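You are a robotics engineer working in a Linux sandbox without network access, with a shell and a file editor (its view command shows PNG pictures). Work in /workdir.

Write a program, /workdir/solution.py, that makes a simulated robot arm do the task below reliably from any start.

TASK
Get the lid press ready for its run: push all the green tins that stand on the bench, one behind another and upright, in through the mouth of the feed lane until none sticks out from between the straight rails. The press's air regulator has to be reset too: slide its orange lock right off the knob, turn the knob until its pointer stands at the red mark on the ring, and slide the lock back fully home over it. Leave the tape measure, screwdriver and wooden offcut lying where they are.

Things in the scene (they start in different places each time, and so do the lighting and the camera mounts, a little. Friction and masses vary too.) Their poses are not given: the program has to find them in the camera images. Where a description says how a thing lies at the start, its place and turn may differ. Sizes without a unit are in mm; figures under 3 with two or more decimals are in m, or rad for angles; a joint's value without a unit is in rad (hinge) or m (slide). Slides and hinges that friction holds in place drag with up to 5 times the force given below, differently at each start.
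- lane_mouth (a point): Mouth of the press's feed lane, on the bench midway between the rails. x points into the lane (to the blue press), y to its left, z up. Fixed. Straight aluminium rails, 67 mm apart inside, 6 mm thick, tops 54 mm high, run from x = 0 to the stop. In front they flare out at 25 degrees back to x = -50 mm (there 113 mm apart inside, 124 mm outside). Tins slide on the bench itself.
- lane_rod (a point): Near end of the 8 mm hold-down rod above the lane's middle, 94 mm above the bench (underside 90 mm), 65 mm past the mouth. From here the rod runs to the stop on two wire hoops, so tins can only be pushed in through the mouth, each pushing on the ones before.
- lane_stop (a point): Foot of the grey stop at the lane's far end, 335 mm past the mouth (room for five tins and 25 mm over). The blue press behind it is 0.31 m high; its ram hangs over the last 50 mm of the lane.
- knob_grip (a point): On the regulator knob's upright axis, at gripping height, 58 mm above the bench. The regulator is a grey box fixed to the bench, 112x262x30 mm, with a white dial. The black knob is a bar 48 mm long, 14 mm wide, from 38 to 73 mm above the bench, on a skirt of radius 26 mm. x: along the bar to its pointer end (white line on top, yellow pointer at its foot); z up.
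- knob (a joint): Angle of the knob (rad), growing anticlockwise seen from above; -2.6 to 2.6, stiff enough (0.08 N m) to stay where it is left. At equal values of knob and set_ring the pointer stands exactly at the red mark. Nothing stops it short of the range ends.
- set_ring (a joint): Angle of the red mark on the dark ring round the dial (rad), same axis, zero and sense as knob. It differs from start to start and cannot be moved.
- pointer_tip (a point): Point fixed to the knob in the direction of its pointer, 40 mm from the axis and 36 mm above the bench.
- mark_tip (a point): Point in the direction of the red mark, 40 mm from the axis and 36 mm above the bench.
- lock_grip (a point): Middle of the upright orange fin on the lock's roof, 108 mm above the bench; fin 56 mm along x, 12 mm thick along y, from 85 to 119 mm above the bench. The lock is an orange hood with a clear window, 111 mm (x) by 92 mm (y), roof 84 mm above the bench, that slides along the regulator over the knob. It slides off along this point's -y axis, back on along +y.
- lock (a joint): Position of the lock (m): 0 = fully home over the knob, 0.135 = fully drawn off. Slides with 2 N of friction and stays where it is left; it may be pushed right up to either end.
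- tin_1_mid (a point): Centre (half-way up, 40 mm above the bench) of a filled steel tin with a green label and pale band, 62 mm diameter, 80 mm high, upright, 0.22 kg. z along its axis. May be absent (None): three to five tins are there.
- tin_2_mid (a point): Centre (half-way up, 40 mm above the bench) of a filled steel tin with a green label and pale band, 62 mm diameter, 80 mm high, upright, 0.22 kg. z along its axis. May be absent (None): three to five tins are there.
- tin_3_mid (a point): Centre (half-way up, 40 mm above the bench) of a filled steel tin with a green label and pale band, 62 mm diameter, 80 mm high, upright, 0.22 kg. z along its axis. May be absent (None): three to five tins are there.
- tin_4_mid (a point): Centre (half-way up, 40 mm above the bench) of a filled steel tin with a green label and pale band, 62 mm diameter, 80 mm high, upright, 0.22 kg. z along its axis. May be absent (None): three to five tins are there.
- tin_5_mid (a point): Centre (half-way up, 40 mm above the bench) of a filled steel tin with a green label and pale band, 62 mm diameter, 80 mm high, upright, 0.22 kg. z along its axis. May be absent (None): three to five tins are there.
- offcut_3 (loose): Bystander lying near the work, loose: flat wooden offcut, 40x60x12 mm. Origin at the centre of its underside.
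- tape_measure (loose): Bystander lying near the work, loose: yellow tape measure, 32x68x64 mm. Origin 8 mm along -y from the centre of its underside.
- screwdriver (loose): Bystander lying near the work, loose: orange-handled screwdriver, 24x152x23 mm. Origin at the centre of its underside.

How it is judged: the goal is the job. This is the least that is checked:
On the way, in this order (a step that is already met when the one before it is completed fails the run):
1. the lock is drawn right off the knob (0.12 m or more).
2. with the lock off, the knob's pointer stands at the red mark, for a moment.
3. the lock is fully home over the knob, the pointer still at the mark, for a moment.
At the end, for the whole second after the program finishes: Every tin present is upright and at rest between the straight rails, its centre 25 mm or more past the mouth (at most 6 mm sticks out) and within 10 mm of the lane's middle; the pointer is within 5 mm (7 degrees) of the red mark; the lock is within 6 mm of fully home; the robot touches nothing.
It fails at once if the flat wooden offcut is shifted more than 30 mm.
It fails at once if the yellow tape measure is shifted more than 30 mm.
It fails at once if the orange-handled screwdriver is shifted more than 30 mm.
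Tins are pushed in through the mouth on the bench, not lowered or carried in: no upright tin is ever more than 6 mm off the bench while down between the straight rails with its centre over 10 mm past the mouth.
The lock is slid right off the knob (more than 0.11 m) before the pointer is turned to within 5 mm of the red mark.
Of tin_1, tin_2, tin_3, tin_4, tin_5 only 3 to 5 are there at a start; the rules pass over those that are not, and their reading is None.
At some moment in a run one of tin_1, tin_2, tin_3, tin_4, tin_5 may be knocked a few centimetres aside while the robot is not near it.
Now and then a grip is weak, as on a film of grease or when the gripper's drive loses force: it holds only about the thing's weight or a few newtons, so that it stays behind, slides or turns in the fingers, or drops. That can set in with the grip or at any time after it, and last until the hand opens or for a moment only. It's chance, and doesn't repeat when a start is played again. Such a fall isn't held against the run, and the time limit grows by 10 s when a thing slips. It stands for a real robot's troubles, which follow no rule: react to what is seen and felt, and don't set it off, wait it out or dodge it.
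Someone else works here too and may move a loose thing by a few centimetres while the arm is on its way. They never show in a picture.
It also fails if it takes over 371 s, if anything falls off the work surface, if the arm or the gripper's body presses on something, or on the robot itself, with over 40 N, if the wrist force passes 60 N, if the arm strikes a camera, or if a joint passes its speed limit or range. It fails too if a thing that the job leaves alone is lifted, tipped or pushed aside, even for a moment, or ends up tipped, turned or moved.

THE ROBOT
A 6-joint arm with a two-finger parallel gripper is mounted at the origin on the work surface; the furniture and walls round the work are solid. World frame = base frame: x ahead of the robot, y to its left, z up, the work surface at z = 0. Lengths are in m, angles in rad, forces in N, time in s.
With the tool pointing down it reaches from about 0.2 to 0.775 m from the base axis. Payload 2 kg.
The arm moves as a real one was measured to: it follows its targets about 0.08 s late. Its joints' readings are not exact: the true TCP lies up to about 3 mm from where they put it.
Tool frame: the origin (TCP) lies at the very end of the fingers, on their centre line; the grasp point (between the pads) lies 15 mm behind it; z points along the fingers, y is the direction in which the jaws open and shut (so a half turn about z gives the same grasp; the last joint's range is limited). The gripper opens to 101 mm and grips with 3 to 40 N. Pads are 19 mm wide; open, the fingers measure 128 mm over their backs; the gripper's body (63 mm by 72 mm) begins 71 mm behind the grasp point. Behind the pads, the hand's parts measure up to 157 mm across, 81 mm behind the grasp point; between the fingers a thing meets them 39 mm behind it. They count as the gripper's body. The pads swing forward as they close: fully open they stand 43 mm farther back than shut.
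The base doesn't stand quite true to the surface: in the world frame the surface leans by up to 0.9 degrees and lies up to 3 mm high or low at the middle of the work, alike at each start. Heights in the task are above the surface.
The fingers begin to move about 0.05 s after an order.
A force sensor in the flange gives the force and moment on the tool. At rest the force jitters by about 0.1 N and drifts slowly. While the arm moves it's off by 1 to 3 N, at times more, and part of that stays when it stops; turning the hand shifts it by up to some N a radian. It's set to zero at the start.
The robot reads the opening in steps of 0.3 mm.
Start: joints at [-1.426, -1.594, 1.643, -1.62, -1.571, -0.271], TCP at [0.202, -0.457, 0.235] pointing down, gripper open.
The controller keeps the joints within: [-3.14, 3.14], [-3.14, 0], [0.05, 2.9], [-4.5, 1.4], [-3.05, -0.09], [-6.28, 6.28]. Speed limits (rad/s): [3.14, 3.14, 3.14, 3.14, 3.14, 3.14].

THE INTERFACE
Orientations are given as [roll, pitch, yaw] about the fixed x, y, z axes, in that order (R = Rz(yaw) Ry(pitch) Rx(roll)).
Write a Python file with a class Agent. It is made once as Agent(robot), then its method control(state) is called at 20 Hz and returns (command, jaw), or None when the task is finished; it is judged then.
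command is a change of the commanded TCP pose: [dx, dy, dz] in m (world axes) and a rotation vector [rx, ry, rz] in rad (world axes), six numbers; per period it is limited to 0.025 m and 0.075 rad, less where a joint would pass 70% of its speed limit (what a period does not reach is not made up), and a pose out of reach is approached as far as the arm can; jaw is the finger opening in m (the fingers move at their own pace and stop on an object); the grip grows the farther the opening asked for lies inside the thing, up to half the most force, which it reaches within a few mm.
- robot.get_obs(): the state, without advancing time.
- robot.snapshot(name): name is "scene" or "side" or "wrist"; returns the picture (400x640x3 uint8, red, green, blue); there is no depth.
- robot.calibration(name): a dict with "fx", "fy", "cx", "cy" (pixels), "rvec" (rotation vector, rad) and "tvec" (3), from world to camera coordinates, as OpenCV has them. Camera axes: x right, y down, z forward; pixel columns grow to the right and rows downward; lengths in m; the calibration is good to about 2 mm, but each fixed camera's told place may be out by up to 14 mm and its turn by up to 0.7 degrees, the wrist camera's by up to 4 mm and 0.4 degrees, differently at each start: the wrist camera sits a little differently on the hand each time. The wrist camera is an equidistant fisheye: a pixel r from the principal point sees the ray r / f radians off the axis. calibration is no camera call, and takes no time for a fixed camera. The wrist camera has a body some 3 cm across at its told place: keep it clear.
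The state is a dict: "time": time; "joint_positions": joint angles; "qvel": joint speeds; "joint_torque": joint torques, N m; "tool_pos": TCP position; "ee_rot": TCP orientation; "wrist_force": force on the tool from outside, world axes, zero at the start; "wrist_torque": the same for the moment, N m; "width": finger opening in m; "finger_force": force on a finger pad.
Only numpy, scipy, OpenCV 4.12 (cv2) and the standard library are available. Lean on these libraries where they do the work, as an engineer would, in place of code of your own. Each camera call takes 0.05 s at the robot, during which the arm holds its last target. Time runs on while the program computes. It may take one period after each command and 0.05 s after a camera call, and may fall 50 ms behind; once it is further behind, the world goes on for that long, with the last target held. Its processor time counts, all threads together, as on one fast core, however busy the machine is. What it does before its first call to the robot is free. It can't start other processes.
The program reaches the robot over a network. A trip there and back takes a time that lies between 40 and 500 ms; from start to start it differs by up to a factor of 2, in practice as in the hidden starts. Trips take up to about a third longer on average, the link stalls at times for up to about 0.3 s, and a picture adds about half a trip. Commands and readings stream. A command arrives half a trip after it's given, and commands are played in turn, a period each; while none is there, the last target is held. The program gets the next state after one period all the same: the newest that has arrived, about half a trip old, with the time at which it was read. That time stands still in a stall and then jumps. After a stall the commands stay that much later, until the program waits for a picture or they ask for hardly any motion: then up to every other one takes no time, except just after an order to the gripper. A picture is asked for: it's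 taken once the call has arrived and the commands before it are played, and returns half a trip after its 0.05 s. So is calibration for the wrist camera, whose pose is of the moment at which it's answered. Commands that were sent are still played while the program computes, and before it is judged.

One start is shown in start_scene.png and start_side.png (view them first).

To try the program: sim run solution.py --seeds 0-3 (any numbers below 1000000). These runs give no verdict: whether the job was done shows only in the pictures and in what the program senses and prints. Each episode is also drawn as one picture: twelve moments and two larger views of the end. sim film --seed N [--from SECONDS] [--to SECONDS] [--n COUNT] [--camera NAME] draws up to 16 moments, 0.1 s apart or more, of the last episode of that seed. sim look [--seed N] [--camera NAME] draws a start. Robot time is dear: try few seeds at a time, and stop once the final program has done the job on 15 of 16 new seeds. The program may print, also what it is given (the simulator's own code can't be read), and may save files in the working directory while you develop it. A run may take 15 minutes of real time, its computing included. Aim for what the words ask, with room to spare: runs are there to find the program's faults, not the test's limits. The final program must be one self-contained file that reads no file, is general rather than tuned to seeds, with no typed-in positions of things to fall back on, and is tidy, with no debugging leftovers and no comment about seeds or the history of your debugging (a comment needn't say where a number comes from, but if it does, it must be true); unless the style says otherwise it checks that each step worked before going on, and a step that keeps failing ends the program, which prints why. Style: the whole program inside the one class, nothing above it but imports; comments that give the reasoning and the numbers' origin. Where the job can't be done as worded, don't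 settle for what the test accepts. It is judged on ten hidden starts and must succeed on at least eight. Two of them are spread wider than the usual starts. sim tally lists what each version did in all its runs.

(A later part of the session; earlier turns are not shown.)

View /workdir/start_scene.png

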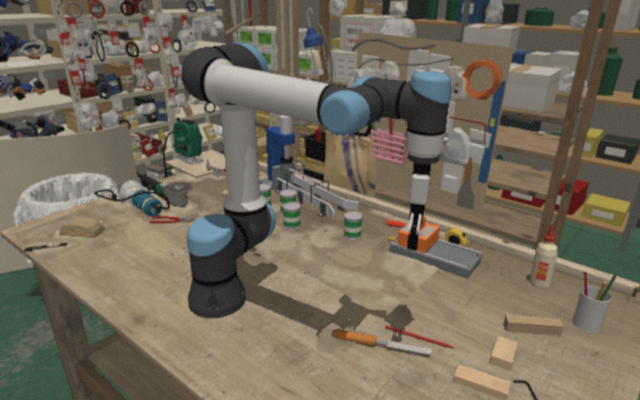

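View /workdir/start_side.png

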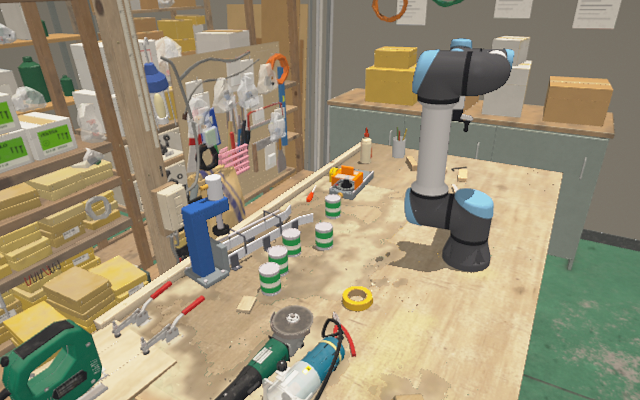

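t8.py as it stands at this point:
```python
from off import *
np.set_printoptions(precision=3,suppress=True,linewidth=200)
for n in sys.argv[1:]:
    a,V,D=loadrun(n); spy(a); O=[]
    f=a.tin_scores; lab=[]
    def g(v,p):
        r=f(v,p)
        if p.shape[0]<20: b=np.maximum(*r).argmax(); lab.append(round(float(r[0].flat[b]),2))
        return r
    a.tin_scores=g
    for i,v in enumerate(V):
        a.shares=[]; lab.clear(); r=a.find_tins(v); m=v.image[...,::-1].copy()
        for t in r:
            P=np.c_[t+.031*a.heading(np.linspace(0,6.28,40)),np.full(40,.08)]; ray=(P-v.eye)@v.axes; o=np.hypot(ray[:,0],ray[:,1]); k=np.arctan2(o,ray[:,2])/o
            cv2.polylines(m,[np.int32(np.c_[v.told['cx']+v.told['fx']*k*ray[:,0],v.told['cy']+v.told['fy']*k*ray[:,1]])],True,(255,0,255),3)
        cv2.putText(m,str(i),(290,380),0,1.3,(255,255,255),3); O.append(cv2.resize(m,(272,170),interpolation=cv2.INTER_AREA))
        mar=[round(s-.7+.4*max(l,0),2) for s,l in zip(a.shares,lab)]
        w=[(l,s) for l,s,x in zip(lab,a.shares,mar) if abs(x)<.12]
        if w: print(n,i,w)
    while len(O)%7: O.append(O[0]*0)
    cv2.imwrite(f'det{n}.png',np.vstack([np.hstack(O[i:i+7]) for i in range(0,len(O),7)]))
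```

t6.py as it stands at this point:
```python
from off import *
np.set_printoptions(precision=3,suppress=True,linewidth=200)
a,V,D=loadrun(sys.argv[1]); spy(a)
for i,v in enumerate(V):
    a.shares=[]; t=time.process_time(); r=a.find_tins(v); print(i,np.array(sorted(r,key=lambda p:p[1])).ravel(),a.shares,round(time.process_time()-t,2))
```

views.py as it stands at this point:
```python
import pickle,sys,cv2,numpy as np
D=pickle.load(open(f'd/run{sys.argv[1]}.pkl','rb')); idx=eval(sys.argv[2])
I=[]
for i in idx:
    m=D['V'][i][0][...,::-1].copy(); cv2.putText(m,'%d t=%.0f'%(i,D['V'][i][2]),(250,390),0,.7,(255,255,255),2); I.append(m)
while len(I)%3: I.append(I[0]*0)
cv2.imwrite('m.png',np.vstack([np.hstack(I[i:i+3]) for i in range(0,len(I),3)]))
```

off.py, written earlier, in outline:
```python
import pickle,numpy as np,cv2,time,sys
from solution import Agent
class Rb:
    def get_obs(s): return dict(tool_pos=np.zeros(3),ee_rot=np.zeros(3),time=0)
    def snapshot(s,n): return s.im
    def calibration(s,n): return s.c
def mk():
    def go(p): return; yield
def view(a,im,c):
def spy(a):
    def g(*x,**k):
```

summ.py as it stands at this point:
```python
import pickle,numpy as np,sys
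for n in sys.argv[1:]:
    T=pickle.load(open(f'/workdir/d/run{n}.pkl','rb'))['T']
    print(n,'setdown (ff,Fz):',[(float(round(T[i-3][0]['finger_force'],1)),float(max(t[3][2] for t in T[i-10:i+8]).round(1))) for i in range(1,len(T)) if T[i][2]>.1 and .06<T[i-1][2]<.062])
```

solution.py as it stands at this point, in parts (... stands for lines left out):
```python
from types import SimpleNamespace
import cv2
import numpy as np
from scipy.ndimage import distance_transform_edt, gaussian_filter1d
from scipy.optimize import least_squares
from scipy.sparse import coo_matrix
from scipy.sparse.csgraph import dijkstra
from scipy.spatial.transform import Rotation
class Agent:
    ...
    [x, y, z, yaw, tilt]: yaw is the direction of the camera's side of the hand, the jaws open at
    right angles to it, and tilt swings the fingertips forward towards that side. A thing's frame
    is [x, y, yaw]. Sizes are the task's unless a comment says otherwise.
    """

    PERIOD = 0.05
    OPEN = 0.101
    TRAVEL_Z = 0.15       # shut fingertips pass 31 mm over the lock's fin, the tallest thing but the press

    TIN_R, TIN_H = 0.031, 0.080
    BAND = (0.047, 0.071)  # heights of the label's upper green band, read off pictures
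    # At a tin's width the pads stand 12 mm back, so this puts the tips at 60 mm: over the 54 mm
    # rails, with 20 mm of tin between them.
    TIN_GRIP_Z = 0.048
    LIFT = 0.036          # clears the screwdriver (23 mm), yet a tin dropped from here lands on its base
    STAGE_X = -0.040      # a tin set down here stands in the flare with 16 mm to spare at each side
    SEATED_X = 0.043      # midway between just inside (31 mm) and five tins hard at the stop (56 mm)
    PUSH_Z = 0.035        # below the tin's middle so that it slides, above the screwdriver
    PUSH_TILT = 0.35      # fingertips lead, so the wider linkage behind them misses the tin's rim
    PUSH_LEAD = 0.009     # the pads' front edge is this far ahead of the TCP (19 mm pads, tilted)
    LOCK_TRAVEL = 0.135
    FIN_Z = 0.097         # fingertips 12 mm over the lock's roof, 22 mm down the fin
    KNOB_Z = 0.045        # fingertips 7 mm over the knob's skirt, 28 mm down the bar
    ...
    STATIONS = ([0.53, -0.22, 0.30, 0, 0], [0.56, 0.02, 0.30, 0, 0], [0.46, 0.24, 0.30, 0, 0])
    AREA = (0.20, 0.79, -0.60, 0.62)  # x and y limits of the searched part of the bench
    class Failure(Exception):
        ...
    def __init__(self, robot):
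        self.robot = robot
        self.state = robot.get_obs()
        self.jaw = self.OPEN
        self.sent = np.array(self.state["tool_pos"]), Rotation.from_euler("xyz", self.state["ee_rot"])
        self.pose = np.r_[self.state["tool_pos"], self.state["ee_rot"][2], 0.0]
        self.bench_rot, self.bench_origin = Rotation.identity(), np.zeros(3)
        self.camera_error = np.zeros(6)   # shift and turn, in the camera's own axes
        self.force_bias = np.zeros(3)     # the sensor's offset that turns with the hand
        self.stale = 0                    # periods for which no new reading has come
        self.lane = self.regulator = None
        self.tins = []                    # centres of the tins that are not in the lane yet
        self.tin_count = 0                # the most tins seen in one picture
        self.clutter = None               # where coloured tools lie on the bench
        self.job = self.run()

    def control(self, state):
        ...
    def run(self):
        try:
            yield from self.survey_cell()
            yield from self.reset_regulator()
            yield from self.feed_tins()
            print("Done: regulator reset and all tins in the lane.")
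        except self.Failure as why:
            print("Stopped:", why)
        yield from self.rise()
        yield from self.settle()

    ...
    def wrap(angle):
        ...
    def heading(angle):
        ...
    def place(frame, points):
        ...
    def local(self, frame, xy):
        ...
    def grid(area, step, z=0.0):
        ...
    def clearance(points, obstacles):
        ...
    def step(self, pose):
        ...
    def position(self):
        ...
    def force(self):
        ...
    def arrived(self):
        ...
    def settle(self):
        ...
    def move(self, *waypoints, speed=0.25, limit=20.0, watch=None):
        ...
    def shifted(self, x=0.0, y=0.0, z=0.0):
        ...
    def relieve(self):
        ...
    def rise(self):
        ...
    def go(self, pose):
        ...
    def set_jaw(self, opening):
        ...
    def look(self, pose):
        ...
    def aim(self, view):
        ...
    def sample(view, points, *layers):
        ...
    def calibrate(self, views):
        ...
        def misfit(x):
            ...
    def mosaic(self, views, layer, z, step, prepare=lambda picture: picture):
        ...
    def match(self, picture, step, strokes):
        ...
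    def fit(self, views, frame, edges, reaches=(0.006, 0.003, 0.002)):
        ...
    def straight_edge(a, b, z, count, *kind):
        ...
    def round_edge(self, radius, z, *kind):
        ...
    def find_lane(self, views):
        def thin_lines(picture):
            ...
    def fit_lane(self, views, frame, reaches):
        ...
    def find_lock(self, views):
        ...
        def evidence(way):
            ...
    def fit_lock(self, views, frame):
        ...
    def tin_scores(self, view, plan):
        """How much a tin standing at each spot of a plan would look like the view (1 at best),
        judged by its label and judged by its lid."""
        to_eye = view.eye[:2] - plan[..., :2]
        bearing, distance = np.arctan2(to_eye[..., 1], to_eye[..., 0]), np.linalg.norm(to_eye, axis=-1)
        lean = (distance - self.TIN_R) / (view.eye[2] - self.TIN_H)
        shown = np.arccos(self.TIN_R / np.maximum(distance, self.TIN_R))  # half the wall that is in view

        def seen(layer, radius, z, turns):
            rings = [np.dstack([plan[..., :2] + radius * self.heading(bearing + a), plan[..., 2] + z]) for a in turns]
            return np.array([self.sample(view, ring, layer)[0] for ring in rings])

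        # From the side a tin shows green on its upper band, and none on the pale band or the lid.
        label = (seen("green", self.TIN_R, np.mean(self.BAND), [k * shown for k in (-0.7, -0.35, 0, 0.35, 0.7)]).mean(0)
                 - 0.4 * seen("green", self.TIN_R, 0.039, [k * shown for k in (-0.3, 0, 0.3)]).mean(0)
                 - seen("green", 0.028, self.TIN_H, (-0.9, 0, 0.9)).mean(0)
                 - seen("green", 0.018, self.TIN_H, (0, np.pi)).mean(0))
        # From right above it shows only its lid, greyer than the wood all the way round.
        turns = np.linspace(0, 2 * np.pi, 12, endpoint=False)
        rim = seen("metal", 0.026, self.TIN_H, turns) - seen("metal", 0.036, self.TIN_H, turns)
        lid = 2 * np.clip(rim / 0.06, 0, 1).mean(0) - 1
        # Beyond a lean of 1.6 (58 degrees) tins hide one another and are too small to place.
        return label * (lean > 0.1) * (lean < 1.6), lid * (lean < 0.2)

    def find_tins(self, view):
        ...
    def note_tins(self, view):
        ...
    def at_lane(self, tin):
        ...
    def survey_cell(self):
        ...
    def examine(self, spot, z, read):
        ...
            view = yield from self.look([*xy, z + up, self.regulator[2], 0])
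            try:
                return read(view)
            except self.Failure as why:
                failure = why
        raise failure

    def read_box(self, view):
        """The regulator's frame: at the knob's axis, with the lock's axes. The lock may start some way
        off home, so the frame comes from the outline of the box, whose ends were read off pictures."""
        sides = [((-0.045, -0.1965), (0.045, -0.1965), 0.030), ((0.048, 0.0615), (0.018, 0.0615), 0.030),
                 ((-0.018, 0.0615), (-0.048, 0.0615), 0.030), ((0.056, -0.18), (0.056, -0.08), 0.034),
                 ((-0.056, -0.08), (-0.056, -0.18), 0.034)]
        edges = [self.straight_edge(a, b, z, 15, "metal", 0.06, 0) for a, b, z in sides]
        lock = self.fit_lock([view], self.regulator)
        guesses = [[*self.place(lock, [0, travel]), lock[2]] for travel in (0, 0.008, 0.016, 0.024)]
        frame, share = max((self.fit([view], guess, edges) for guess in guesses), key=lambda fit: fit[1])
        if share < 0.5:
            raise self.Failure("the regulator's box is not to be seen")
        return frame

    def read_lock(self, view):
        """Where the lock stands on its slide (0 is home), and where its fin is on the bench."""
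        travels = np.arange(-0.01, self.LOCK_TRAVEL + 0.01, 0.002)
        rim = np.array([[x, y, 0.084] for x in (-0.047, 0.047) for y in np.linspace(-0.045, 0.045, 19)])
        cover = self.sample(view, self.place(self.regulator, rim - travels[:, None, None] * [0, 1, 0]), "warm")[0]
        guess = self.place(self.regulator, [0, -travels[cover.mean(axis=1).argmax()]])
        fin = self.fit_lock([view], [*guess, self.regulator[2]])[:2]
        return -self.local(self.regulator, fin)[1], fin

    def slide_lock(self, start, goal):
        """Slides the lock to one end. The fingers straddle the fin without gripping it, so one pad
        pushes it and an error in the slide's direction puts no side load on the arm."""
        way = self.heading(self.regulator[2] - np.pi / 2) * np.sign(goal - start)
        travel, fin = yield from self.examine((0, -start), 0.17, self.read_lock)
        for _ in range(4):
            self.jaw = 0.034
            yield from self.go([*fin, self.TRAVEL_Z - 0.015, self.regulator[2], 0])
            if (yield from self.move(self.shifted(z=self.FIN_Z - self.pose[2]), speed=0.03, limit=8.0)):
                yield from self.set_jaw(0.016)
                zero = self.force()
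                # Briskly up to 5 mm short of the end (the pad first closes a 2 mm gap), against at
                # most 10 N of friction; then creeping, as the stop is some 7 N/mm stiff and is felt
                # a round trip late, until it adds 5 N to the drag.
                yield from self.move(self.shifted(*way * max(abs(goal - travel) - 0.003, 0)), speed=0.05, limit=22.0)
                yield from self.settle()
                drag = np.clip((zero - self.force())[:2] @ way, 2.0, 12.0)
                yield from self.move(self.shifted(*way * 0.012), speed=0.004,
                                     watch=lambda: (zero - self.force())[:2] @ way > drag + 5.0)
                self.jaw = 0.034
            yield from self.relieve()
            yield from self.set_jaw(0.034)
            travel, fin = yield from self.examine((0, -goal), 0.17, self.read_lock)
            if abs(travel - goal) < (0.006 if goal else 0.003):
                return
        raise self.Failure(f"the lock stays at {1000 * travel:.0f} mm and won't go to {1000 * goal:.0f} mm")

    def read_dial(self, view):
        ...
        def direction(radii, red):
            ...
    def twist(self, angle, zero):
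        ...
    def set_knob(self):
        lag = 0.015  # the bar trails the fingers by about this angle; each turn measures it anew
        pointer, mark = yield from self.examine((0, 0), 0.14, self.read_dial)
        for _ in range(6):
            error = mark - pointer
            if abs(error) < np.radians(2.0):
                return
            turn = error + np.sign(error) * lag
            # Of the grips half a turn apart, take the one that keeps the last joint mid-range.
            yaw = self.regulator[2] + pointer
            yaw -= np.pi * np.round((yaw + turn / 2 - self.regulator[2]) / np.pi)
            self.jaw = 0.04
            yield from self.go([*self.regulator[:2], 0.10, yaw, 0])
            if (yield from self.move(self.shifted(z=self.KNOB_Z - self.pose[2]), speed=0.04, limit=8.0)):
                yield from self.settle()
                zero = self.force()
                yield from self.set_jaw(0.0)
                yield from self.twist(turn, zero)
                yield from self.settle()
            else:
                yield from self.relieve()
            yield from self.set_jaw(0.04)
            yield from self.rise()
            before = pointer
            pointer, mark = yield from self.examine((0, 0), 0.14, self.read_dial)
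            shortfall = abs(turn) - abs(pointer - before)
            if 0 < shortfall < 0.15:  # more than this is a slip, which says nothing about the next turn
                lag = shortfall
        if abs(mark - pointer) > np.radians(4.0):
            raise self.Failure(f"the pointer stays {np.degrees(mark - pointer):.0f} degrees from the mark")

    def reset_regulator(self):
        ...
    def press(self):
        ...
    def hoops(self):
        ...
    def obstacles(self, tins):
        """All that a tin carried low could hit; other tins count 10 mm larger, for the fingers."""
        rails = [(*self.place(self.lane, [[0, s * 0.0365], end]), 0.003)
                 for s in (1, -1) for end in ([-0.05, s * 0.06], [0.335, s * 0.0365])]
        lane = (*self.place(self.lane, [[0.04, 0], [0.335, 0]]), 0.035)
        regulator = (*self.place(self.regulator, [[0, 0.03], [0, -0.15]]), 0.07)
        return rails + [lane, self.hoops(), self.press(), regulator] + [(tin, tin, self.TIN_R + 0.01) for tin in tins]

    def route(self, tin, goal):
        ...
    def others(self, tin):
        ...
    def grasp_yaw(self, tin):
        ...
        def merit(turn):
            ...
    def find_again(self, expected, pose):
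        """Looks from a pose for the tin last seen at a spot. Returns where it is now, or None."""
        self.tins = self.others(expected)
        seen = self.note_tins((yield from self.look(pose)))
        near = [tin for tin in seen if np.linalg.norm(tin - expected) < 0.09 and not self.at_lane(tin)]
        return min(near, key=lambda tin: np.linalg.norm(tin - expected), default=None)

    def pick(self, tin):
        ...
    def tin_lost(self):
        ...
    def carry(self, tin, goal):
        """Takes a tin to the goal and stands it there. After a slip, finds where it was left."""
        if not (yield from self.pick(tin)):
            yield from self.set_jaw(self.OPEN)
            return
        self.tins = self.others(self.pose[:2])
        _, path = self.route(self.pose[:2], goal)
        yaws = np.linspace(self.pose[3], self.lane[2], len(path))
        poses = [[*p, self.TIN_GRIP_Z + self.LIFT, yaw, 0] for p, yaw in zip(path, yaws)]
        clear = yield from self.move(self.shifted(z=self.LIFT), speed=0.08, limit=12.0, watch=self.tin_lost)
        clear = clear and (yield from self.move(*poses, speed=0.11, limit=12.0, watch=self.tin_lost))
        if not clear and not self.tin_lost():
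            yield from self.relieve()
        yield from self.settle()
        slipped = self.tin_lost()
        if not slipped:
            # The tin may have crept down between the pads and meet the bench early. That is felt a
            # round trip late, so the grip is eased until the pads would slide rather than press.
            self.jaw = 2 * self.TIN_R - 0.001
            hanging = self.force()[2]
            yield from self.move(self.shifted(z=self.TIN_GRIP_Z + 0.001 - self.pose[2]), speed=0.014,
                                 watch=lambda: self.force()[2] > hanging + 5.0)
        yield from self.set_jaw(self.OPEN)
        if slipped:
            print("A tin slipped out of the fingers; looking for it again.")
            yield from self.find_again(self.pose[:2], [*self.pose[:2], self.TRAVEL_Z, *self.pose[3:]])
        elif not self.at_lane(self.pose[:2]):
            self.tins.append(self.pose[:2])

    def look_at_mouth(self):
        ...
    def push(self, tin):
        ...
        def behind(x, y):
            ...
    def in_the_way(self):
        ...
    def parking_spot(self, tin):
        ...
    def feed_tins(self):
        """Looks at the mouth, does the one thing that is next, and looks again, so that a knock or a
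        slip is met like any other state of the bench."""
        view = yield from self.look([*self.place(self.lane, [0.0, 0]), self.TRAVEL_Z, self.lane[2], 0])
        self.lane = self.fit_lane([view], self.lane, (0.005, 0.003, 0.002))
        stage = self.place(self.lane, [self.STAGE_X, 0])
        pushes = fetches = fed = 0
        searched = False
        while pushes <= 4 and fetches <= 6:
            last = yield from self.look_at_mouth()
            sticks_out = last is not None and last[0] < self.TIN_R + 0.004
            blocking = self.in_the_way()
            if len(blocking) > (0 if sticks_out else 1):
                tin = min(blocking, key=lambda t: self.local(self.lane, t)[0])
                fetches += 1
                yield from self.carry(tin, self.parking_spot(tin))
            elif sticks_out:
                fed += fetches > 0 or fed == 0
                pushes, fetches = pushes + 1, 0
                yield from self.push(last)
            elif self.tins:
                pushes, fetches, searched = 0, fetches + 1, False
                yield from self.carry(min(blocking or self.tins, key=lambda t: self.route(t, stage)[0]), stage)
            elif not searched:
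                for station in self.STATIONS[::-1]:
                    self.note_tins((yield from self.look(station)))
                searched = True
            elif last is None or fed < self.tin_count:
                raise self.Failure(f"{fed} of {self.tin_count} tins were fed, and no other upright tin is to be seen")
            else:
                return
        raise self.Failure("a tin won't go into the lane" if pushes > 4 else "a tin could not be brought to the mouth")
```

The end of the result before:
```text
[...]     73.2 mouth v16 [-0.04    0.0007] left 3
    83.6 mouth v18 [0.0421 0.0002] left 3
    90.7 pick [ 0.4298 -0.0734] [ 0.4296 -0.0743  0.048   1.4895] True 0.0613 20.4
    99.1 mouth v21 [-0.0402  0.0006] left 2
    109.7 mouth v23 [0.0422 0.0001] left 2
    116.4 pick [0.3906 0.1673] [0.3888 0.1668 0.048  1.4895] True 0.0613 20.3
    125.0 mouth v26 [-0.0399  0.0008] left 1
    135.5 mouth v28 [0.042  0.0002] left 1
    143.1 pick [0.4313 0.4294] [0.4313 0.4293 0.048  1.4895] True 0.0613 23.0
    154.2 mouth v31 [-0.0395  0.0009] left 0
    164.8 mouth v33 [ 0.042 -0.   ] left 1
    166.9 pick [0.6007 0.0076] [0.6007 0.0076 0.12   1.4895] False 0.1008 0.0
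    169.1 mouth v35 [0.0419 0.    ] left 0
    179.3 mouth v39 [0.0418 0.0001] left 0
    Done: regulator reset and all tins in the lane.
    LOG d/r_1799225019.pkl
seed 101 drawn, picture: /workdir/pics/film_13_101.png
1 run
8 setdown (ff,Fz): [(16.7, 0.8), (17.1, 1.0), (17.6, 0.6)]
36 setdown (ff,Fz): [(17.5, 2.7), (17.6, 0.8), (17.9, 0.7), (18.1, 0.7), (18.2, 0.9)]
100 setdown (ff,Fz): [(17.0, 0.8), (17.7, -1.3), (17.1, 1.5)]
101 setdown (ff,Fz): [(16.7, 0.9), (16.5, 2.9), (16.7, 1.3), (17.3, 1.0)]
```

```bash
cd /workdir; python3 t8.py 101 100 8 36; python3 t6.py 101 | sed -n '31,36p'; python3 views.py 101 "[17,31,32,33,34,35]"
```

View /workdir/m.png

View /workdir/det101.png

```text
101 27 [(1.0, 0.41)]
101 32 [(0.05, 0.73)]
101 36 [(0.0, 0.68), (-0.0, 0.6)]
101 37 [(0.7, 0.34), (0.6, 0.38)]
100 30 [(0.7, 0.48), (0.79, 0.42)]
100 31 [(0.52, 0.4)]
8 30 [(0.8, 0.32), (0.6, 0.53)]
8 31 [(-0.0, 0.81)]
36 28 [(-0.09, 0.62)]
36 38 [(1.0, 0.41)]
36 40 [(0.8, 0.39), (0.56, 0.38)]
36 41 [(0.6, 0.35), (0.65, 0.36)]
30 [0.431 0.429] [0.98, 0.33, 0.0, 0.0] 0.21
31 [0.574 0.099 0.581 0.18  0.586 0.242] [0.91, 0.72, 0.6, 0.0, 0.0, 0.0, 0.0] 0.23
32 [0.601 0.008 0.574 0.099 0.582 0.181] [0.55, 1.0, 0.0, 0.73, 0.0] 0.24
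33 [0.581 0.18  0.587 0.242] [0.7, 0.62, 0.0, 0.0, 0.0] 0.21
34 [] [0.0, 0.0] 0.2
35 [0.581 0.18  0.587 0.242] [0.74, 0.67, 0.0, 0.0, 0.0, 0.0] 0.21
```

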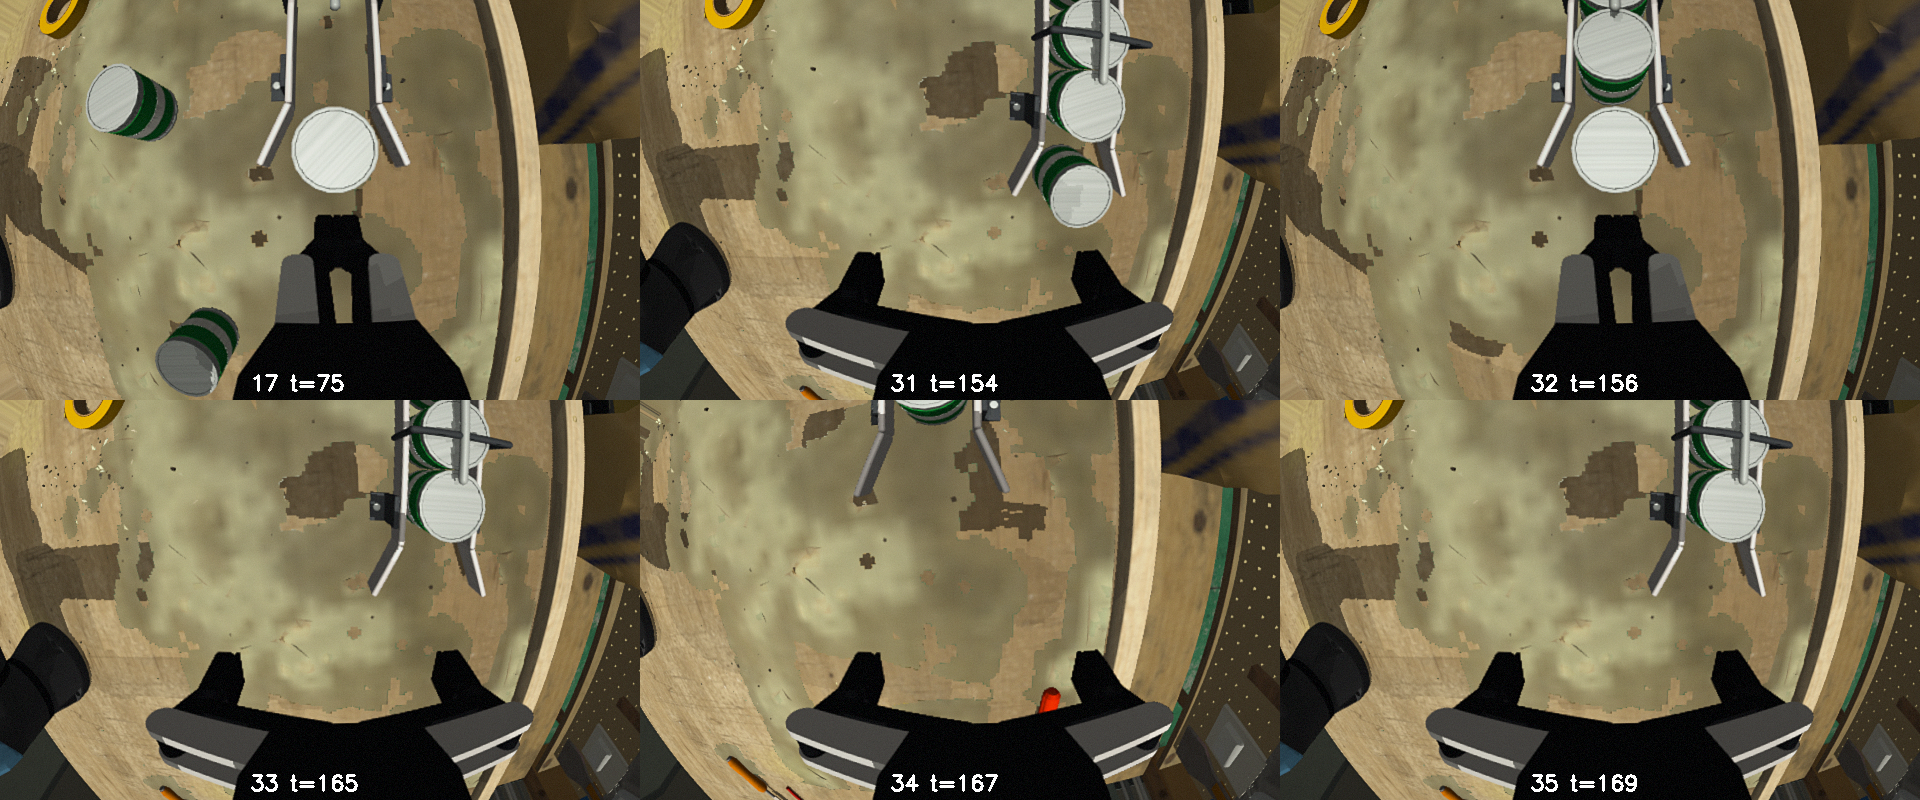

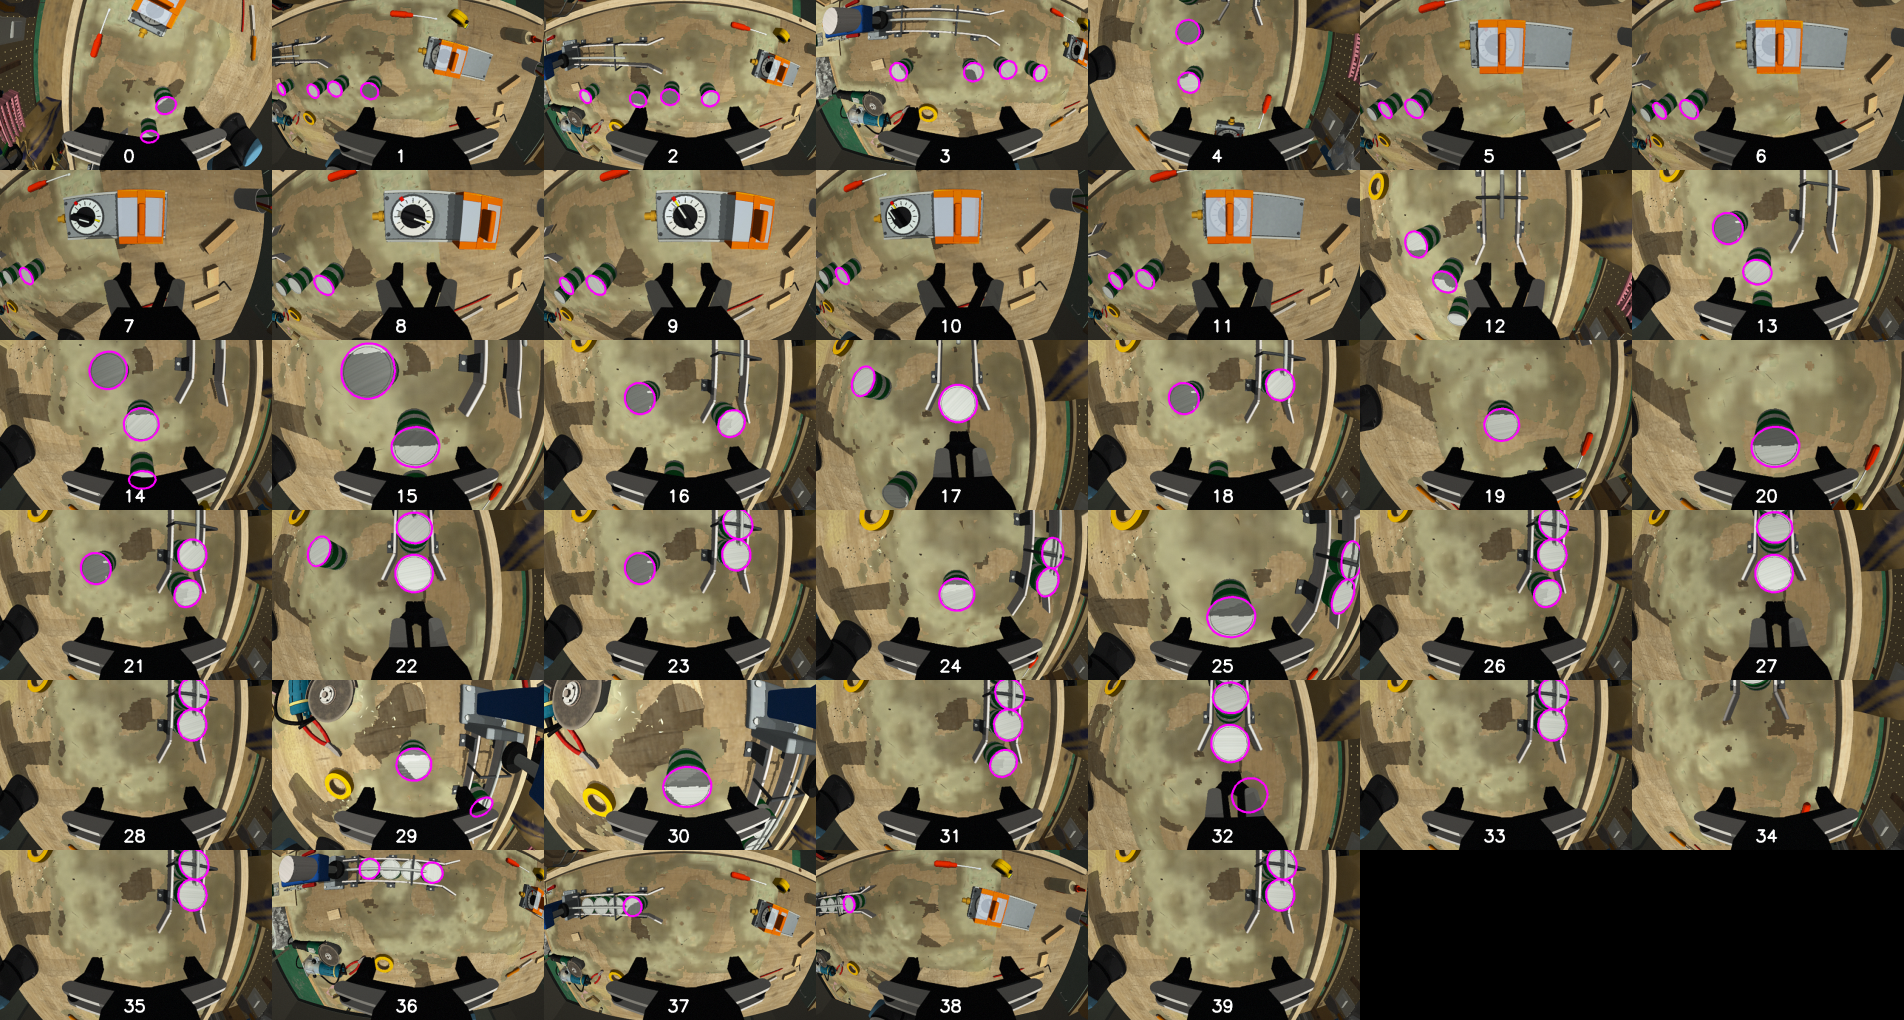

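```bash
cd /workdir; python3 - <<'E'
t=open('solution.py').read()
def rep(a,b):
    global t
    assert t.count(a)==1,(t.count(a),a)
    t=t.replace(a,b)
def between(a,b,new):
    global t
    i=t.index(a); j=t.index(b,i); t=t[:i]+new+t[j:]
rep("        lid = 2 * np.clip(rim / 0.06, 0, 1).mean(0) - 1\n",'''        lid = (2 * np.clip(rim / 0.06, 0, 1).mean(0) - 1) * seen("clear", 0.026, self.TIN_H, turns).min(0)
        lid *= self.clearance(plan[..., :2], [(spot, spot, 0.015) for spot in self.vacant]) > 0
''')
rep("        self.tin_count = 0 ","        self.vacant = []                  # spots where a close look showed no tin; a disc there is a stain\n        self.tin_count = 0 ")
rep("        return min(near, key","        if not near:\n            self.vacant.append(expected)\n        return min(near, key")
rep("self.jaw = 2 * self.TIN_R - 0.001","self.jaw = 2 * self.TIN_R - 0.0004")
rep('''so the grip is eased until the pads would slide rather than press.''','''so the grip is eased (it measured 17 N per mm) to let the pads slide.''')
between("    def read_box","    def read_lock",'''    def read_box(self, view):
        """The regulator's frame: at the knob's axis, with the lock's axes. The lock may start some way
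        off home, so the place along the slide comes from the box's ends (read off pictures)."""
        ends = [((-0.045, -0.1965), (0.045, -0.1965)), ((0.048, 0.0615), (0.018, 0.0615)),
                ((-0.018, 0.0615), (-0.048, 0.0615))]
        edges = [self.straight_edge(a, b, 0.03, 15, "metal", 0.06, 0) for a, b in ends]
        lock = np.r_[self.fit_lock([view], self.regulator)[:2], self.regulator[2]]
        guesses = [[*self.place(lock, [0, travel]), lock[2]] for travel in (0, 0.008, 0.016, 0.024)]
        box, share = max((self.fit([view], guess, edges) for guess in guesses), key=lambda fit: fit[1])
        if share < 0.3:
            raise self.Failure("the regulator's box is not to be seen")
        return np.r_[self.place(lock, [0, self.local(lock, box[:2])[1]]), lock[2]]

''')
between('        """All that a tin carried low','    def route','''        """All that a tin carried low could hit. What reaches up to the fingers counts 10 mm larger."""
        rails = [(*self.place(self.lane, [[0, s * 0.0365], end]), 0.003)
                 for s in (1, -1) for end in ([-0.05, s * 0.06], [0.335, s * 0.0365])]
        lane = (*self.place(self.lane, [[0.04, 0], [0.335, 0]]), 0.035)
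        regulator = (*self.place(self.regulator, [[0, 0.03], [0, -0.15]]), 0.07)
        tall = [self.hoops(), self.press()] + [(tin, tin, self.TIN_R) for tin in tins]
        return rails + [lane, regulator] + [(a, b, radius + 0.01) for a, b, radius in tall]

''')
rep("# shut fingertips pass 31 mm over the lock's fin, the tallest thing but the press","# shut fingertips pass 31 mm over the lock's fin, the tallest thing they cross")
rep('''            if abs(travel - goal) < (0.006 if goal else 0.003):
''','''            if abs(travel - goal) < (0.006 if goal else 0.003):
                print(f"Lock at {1000 * travel:.1f} mm.")
''')
between("        for _ in range(6):\n            error","            turn = error",'''        for _ in range(6):
            error = mark - pointer
            if abs(error) < np.radians(2.0):
                break
''')
rep('''degrees from the mark")
''','''degrees from the mark")
        print(f"Pointer {np.degrees(pointer - mark):.1f} degrees from the mark.")
''')
rep('''            else:
                return
        raise self.Failure("a tin won't''','''            else:
                print(f"{fed} tins in the lane, the last with its centre {1000 * last[0]:.0f} mm past the mouth.")
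                return
        raise self.Failure("a tin won't''')
rep('''            print("Done: regulator reset and all tins in the lane.")\n''','')
open('solution.py','w').write(t)
E
cat > t9.py <<'E'
from off import *
def run(g):
    try: next(g)
    except StopIteration as e: return e.value
for n in (1,8,22,36,100,101):
    a,V,D=loadrun(n); spy(a); true=a.regulator.copy()
    a.regulator=a.find_lock(V[:5]); r=a.read_box(V[5]); print(n,(a.local(true,r[:2])*1000).round(1),r[2].round(4),a.shares)
print(a.find_tins(V[32]))
m=a.sample(V[2],a.place(a.lane,a.grid((.2,.55,-.12,.12),.0005,.005)),'image')[0][::-1].copy(); m[::20,::4]=255;m[::4,::20]=255
a,V,D=loadrun(1)
m2=a.sample(V[33],a.place(a.lane,a.grid((.2,.55,-.12,.12),.0005,.01)),'image')[0][::-1].copy(); m2[::20,::4]=255;m2[::4,::20]=255
cv2.imwrite('m.png',np.hstack([m,m2])[...,::-1])
E
python3 t9.py
cat solution.py wrap.txt - > stage_test.py <<'E'
    def reset_regulator(s):
        s.tins.sort(key=lambda t:t[1])
        a,b=s.tins[:2]
        yield from s.carry(a,s.place(s.lane,[-.085,.01]))
        yield from s.carry(b,s.place(s.lane,[-.16,.03]))
        s.say('staged',s.tins); s.drop=[2]
    def step(s,pose):
        d=getattr(s,'drop',None)
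        if d and s.jaw==0.05 and abs(pose[2]-.084)<1e-4 and s.local(s.lane,pose[:2])[0]>0 and s.local(s.lane,pose[:2])[0]<.02:
            s.drop=None; s.jaw=0.075; s.say('DROP')
        return super().step(pose)
    def push(s,t):
        yield from super().push(t)
        s.n=getattr(s,'n',0)+1
        if s.n==3: raise s.Failure('end of test')
E
sim run stage_test.py --seeds 1 | tee out.txt; mv $(grep -o 'd/r_[0-9]*.pkl' out.txt) d/run901.pkl; python3 summ.py 901
```

View /workdir/m.png

```text
1 [ 0.2 -0.3] -0.1481 [0.94, 1.0, 1.0, 1.0, 0.0, 0.0]
8 [0.3 0.3] -0.1141 [0.91, 1.0, 0.49, 0.58, 0.0, 0.0]
22 [0.3 0.3] 0.0553 [0.86, 1.0, 1.0, 1.0, 0.29, 0.29]
36 [-0.1 -0.1] 0.2397 [0.93, 1.0, 1.0, 1.0, 0.0, 0.0]
100 [0.3 0.1] 0.1753 [0.88, 1.0, 0.0, 1.0, 1.0, 0.0]
101 [ 0.  -0.3] -0.1785 [0.96, 1.0, 0.0, 1.0, 1.0, 0.0]
[array([0.58200172, 0.1810728 ]), array([0.57394353, 0.09875137])]
seed 1: ran (156.52 s, 9.91 s of it while the program computed)
  peaks (forces smoothed over 0.04 s; joint_speed as a share of its limit): {'wrist_N': 5.99, 'joint_speed': 0.46}; upsets: ['tin_3 knocked at 44.4 s']
  printed:
    12.3 cal [ 0.0022 -0.0009 -0.0004  0.0014  0.0016  0.0006] [ 0.0017 -0.0114  0.    ] [ 0.      0.     -0.0063] bias [ 4.1042 -0.5435  0.    ] 
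     lane [0.629  0.0801 1.5668] reg [ 0.4928 -0.3708 -0.1481] tins [ 0.4447  0.0383  0.4473 -0.1431  0.4965  0.1296  0.4478  0.4753  0.3825  0.3775]
    22.3 pick [ 0.4473 -0.1431] [ 0.4472 -0.1433  0.048   1.5668] True 0.0613 20.7
    36.2 pick [0.4447 0.0383] [0.4428 0.0384 0.048  1.5668] True 0.0613 19.9
    43.0 staged [array([ 0.6155, -0.0041]), array([0.4941, 0.1299]), array([0.3825, 0.3775]), array([0.4478, 0.4753]), array([ 0.5984, -0.0797])]
    46.6 mouth v10 None left 6
    56.6 pick [ 0.5984 -0.0797] [ 0.5583 -0.0336  0.048   1.0443] True 0.0613 21.9
    64.4 mouth v14 None left 5
    71.7 pick [ 0.6187 -0.0029] [ 0.6188 -0.0029  0.048   1.5679] True 0.0611 22.8
    78.5 mouth v17 [-0.0399  0.0007] left 4
    89.5 mouth v19 [0.0424 0.0005] left 4
    97.2 pick [ 0.57   -0.1392] [ 0.5695 -0.1399  0.048   1.5679] True 0.0613 22.4
    105.3 mouth v22 [-0.0399  0.0007] left 3
    116.2 mouth v24 [0.0423 0.0002] left 3
    123.5 pick [0.4965 0.13  ] [0.4955 0.1298 0.048  1.5679] True 0.0613 21.2
    124.6 DROP
    125.0   cut [0.515  0.0688 0.084  1.5679 0.    ] F [-2.9  3.5  0.1] w 0.0704 0.11
    A tin slipped out of the fingers; looking for it again.
    128.6 mouth v28 [0.0422 0.0004] left 3
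    135.8 pick [0.5316 0.0973] [0.532  0.0965 0.048  1.5679] True 0.0613 21.8
    144.4 mouth v31 [-0.04    0.0008] left 2
    Stopped: end of test
    LOG d/r_1799225311.pkl
seed 1 drawn, picture: /workdir/pics/film_14_1.png
1 run
901 setdown (ff,Fz): [(6.2, 0.5), (6.1, 0.7), (6.2, 1.1), (6.2, 1.0), (6.2, 1.1), (6.1, 1.0)]
```

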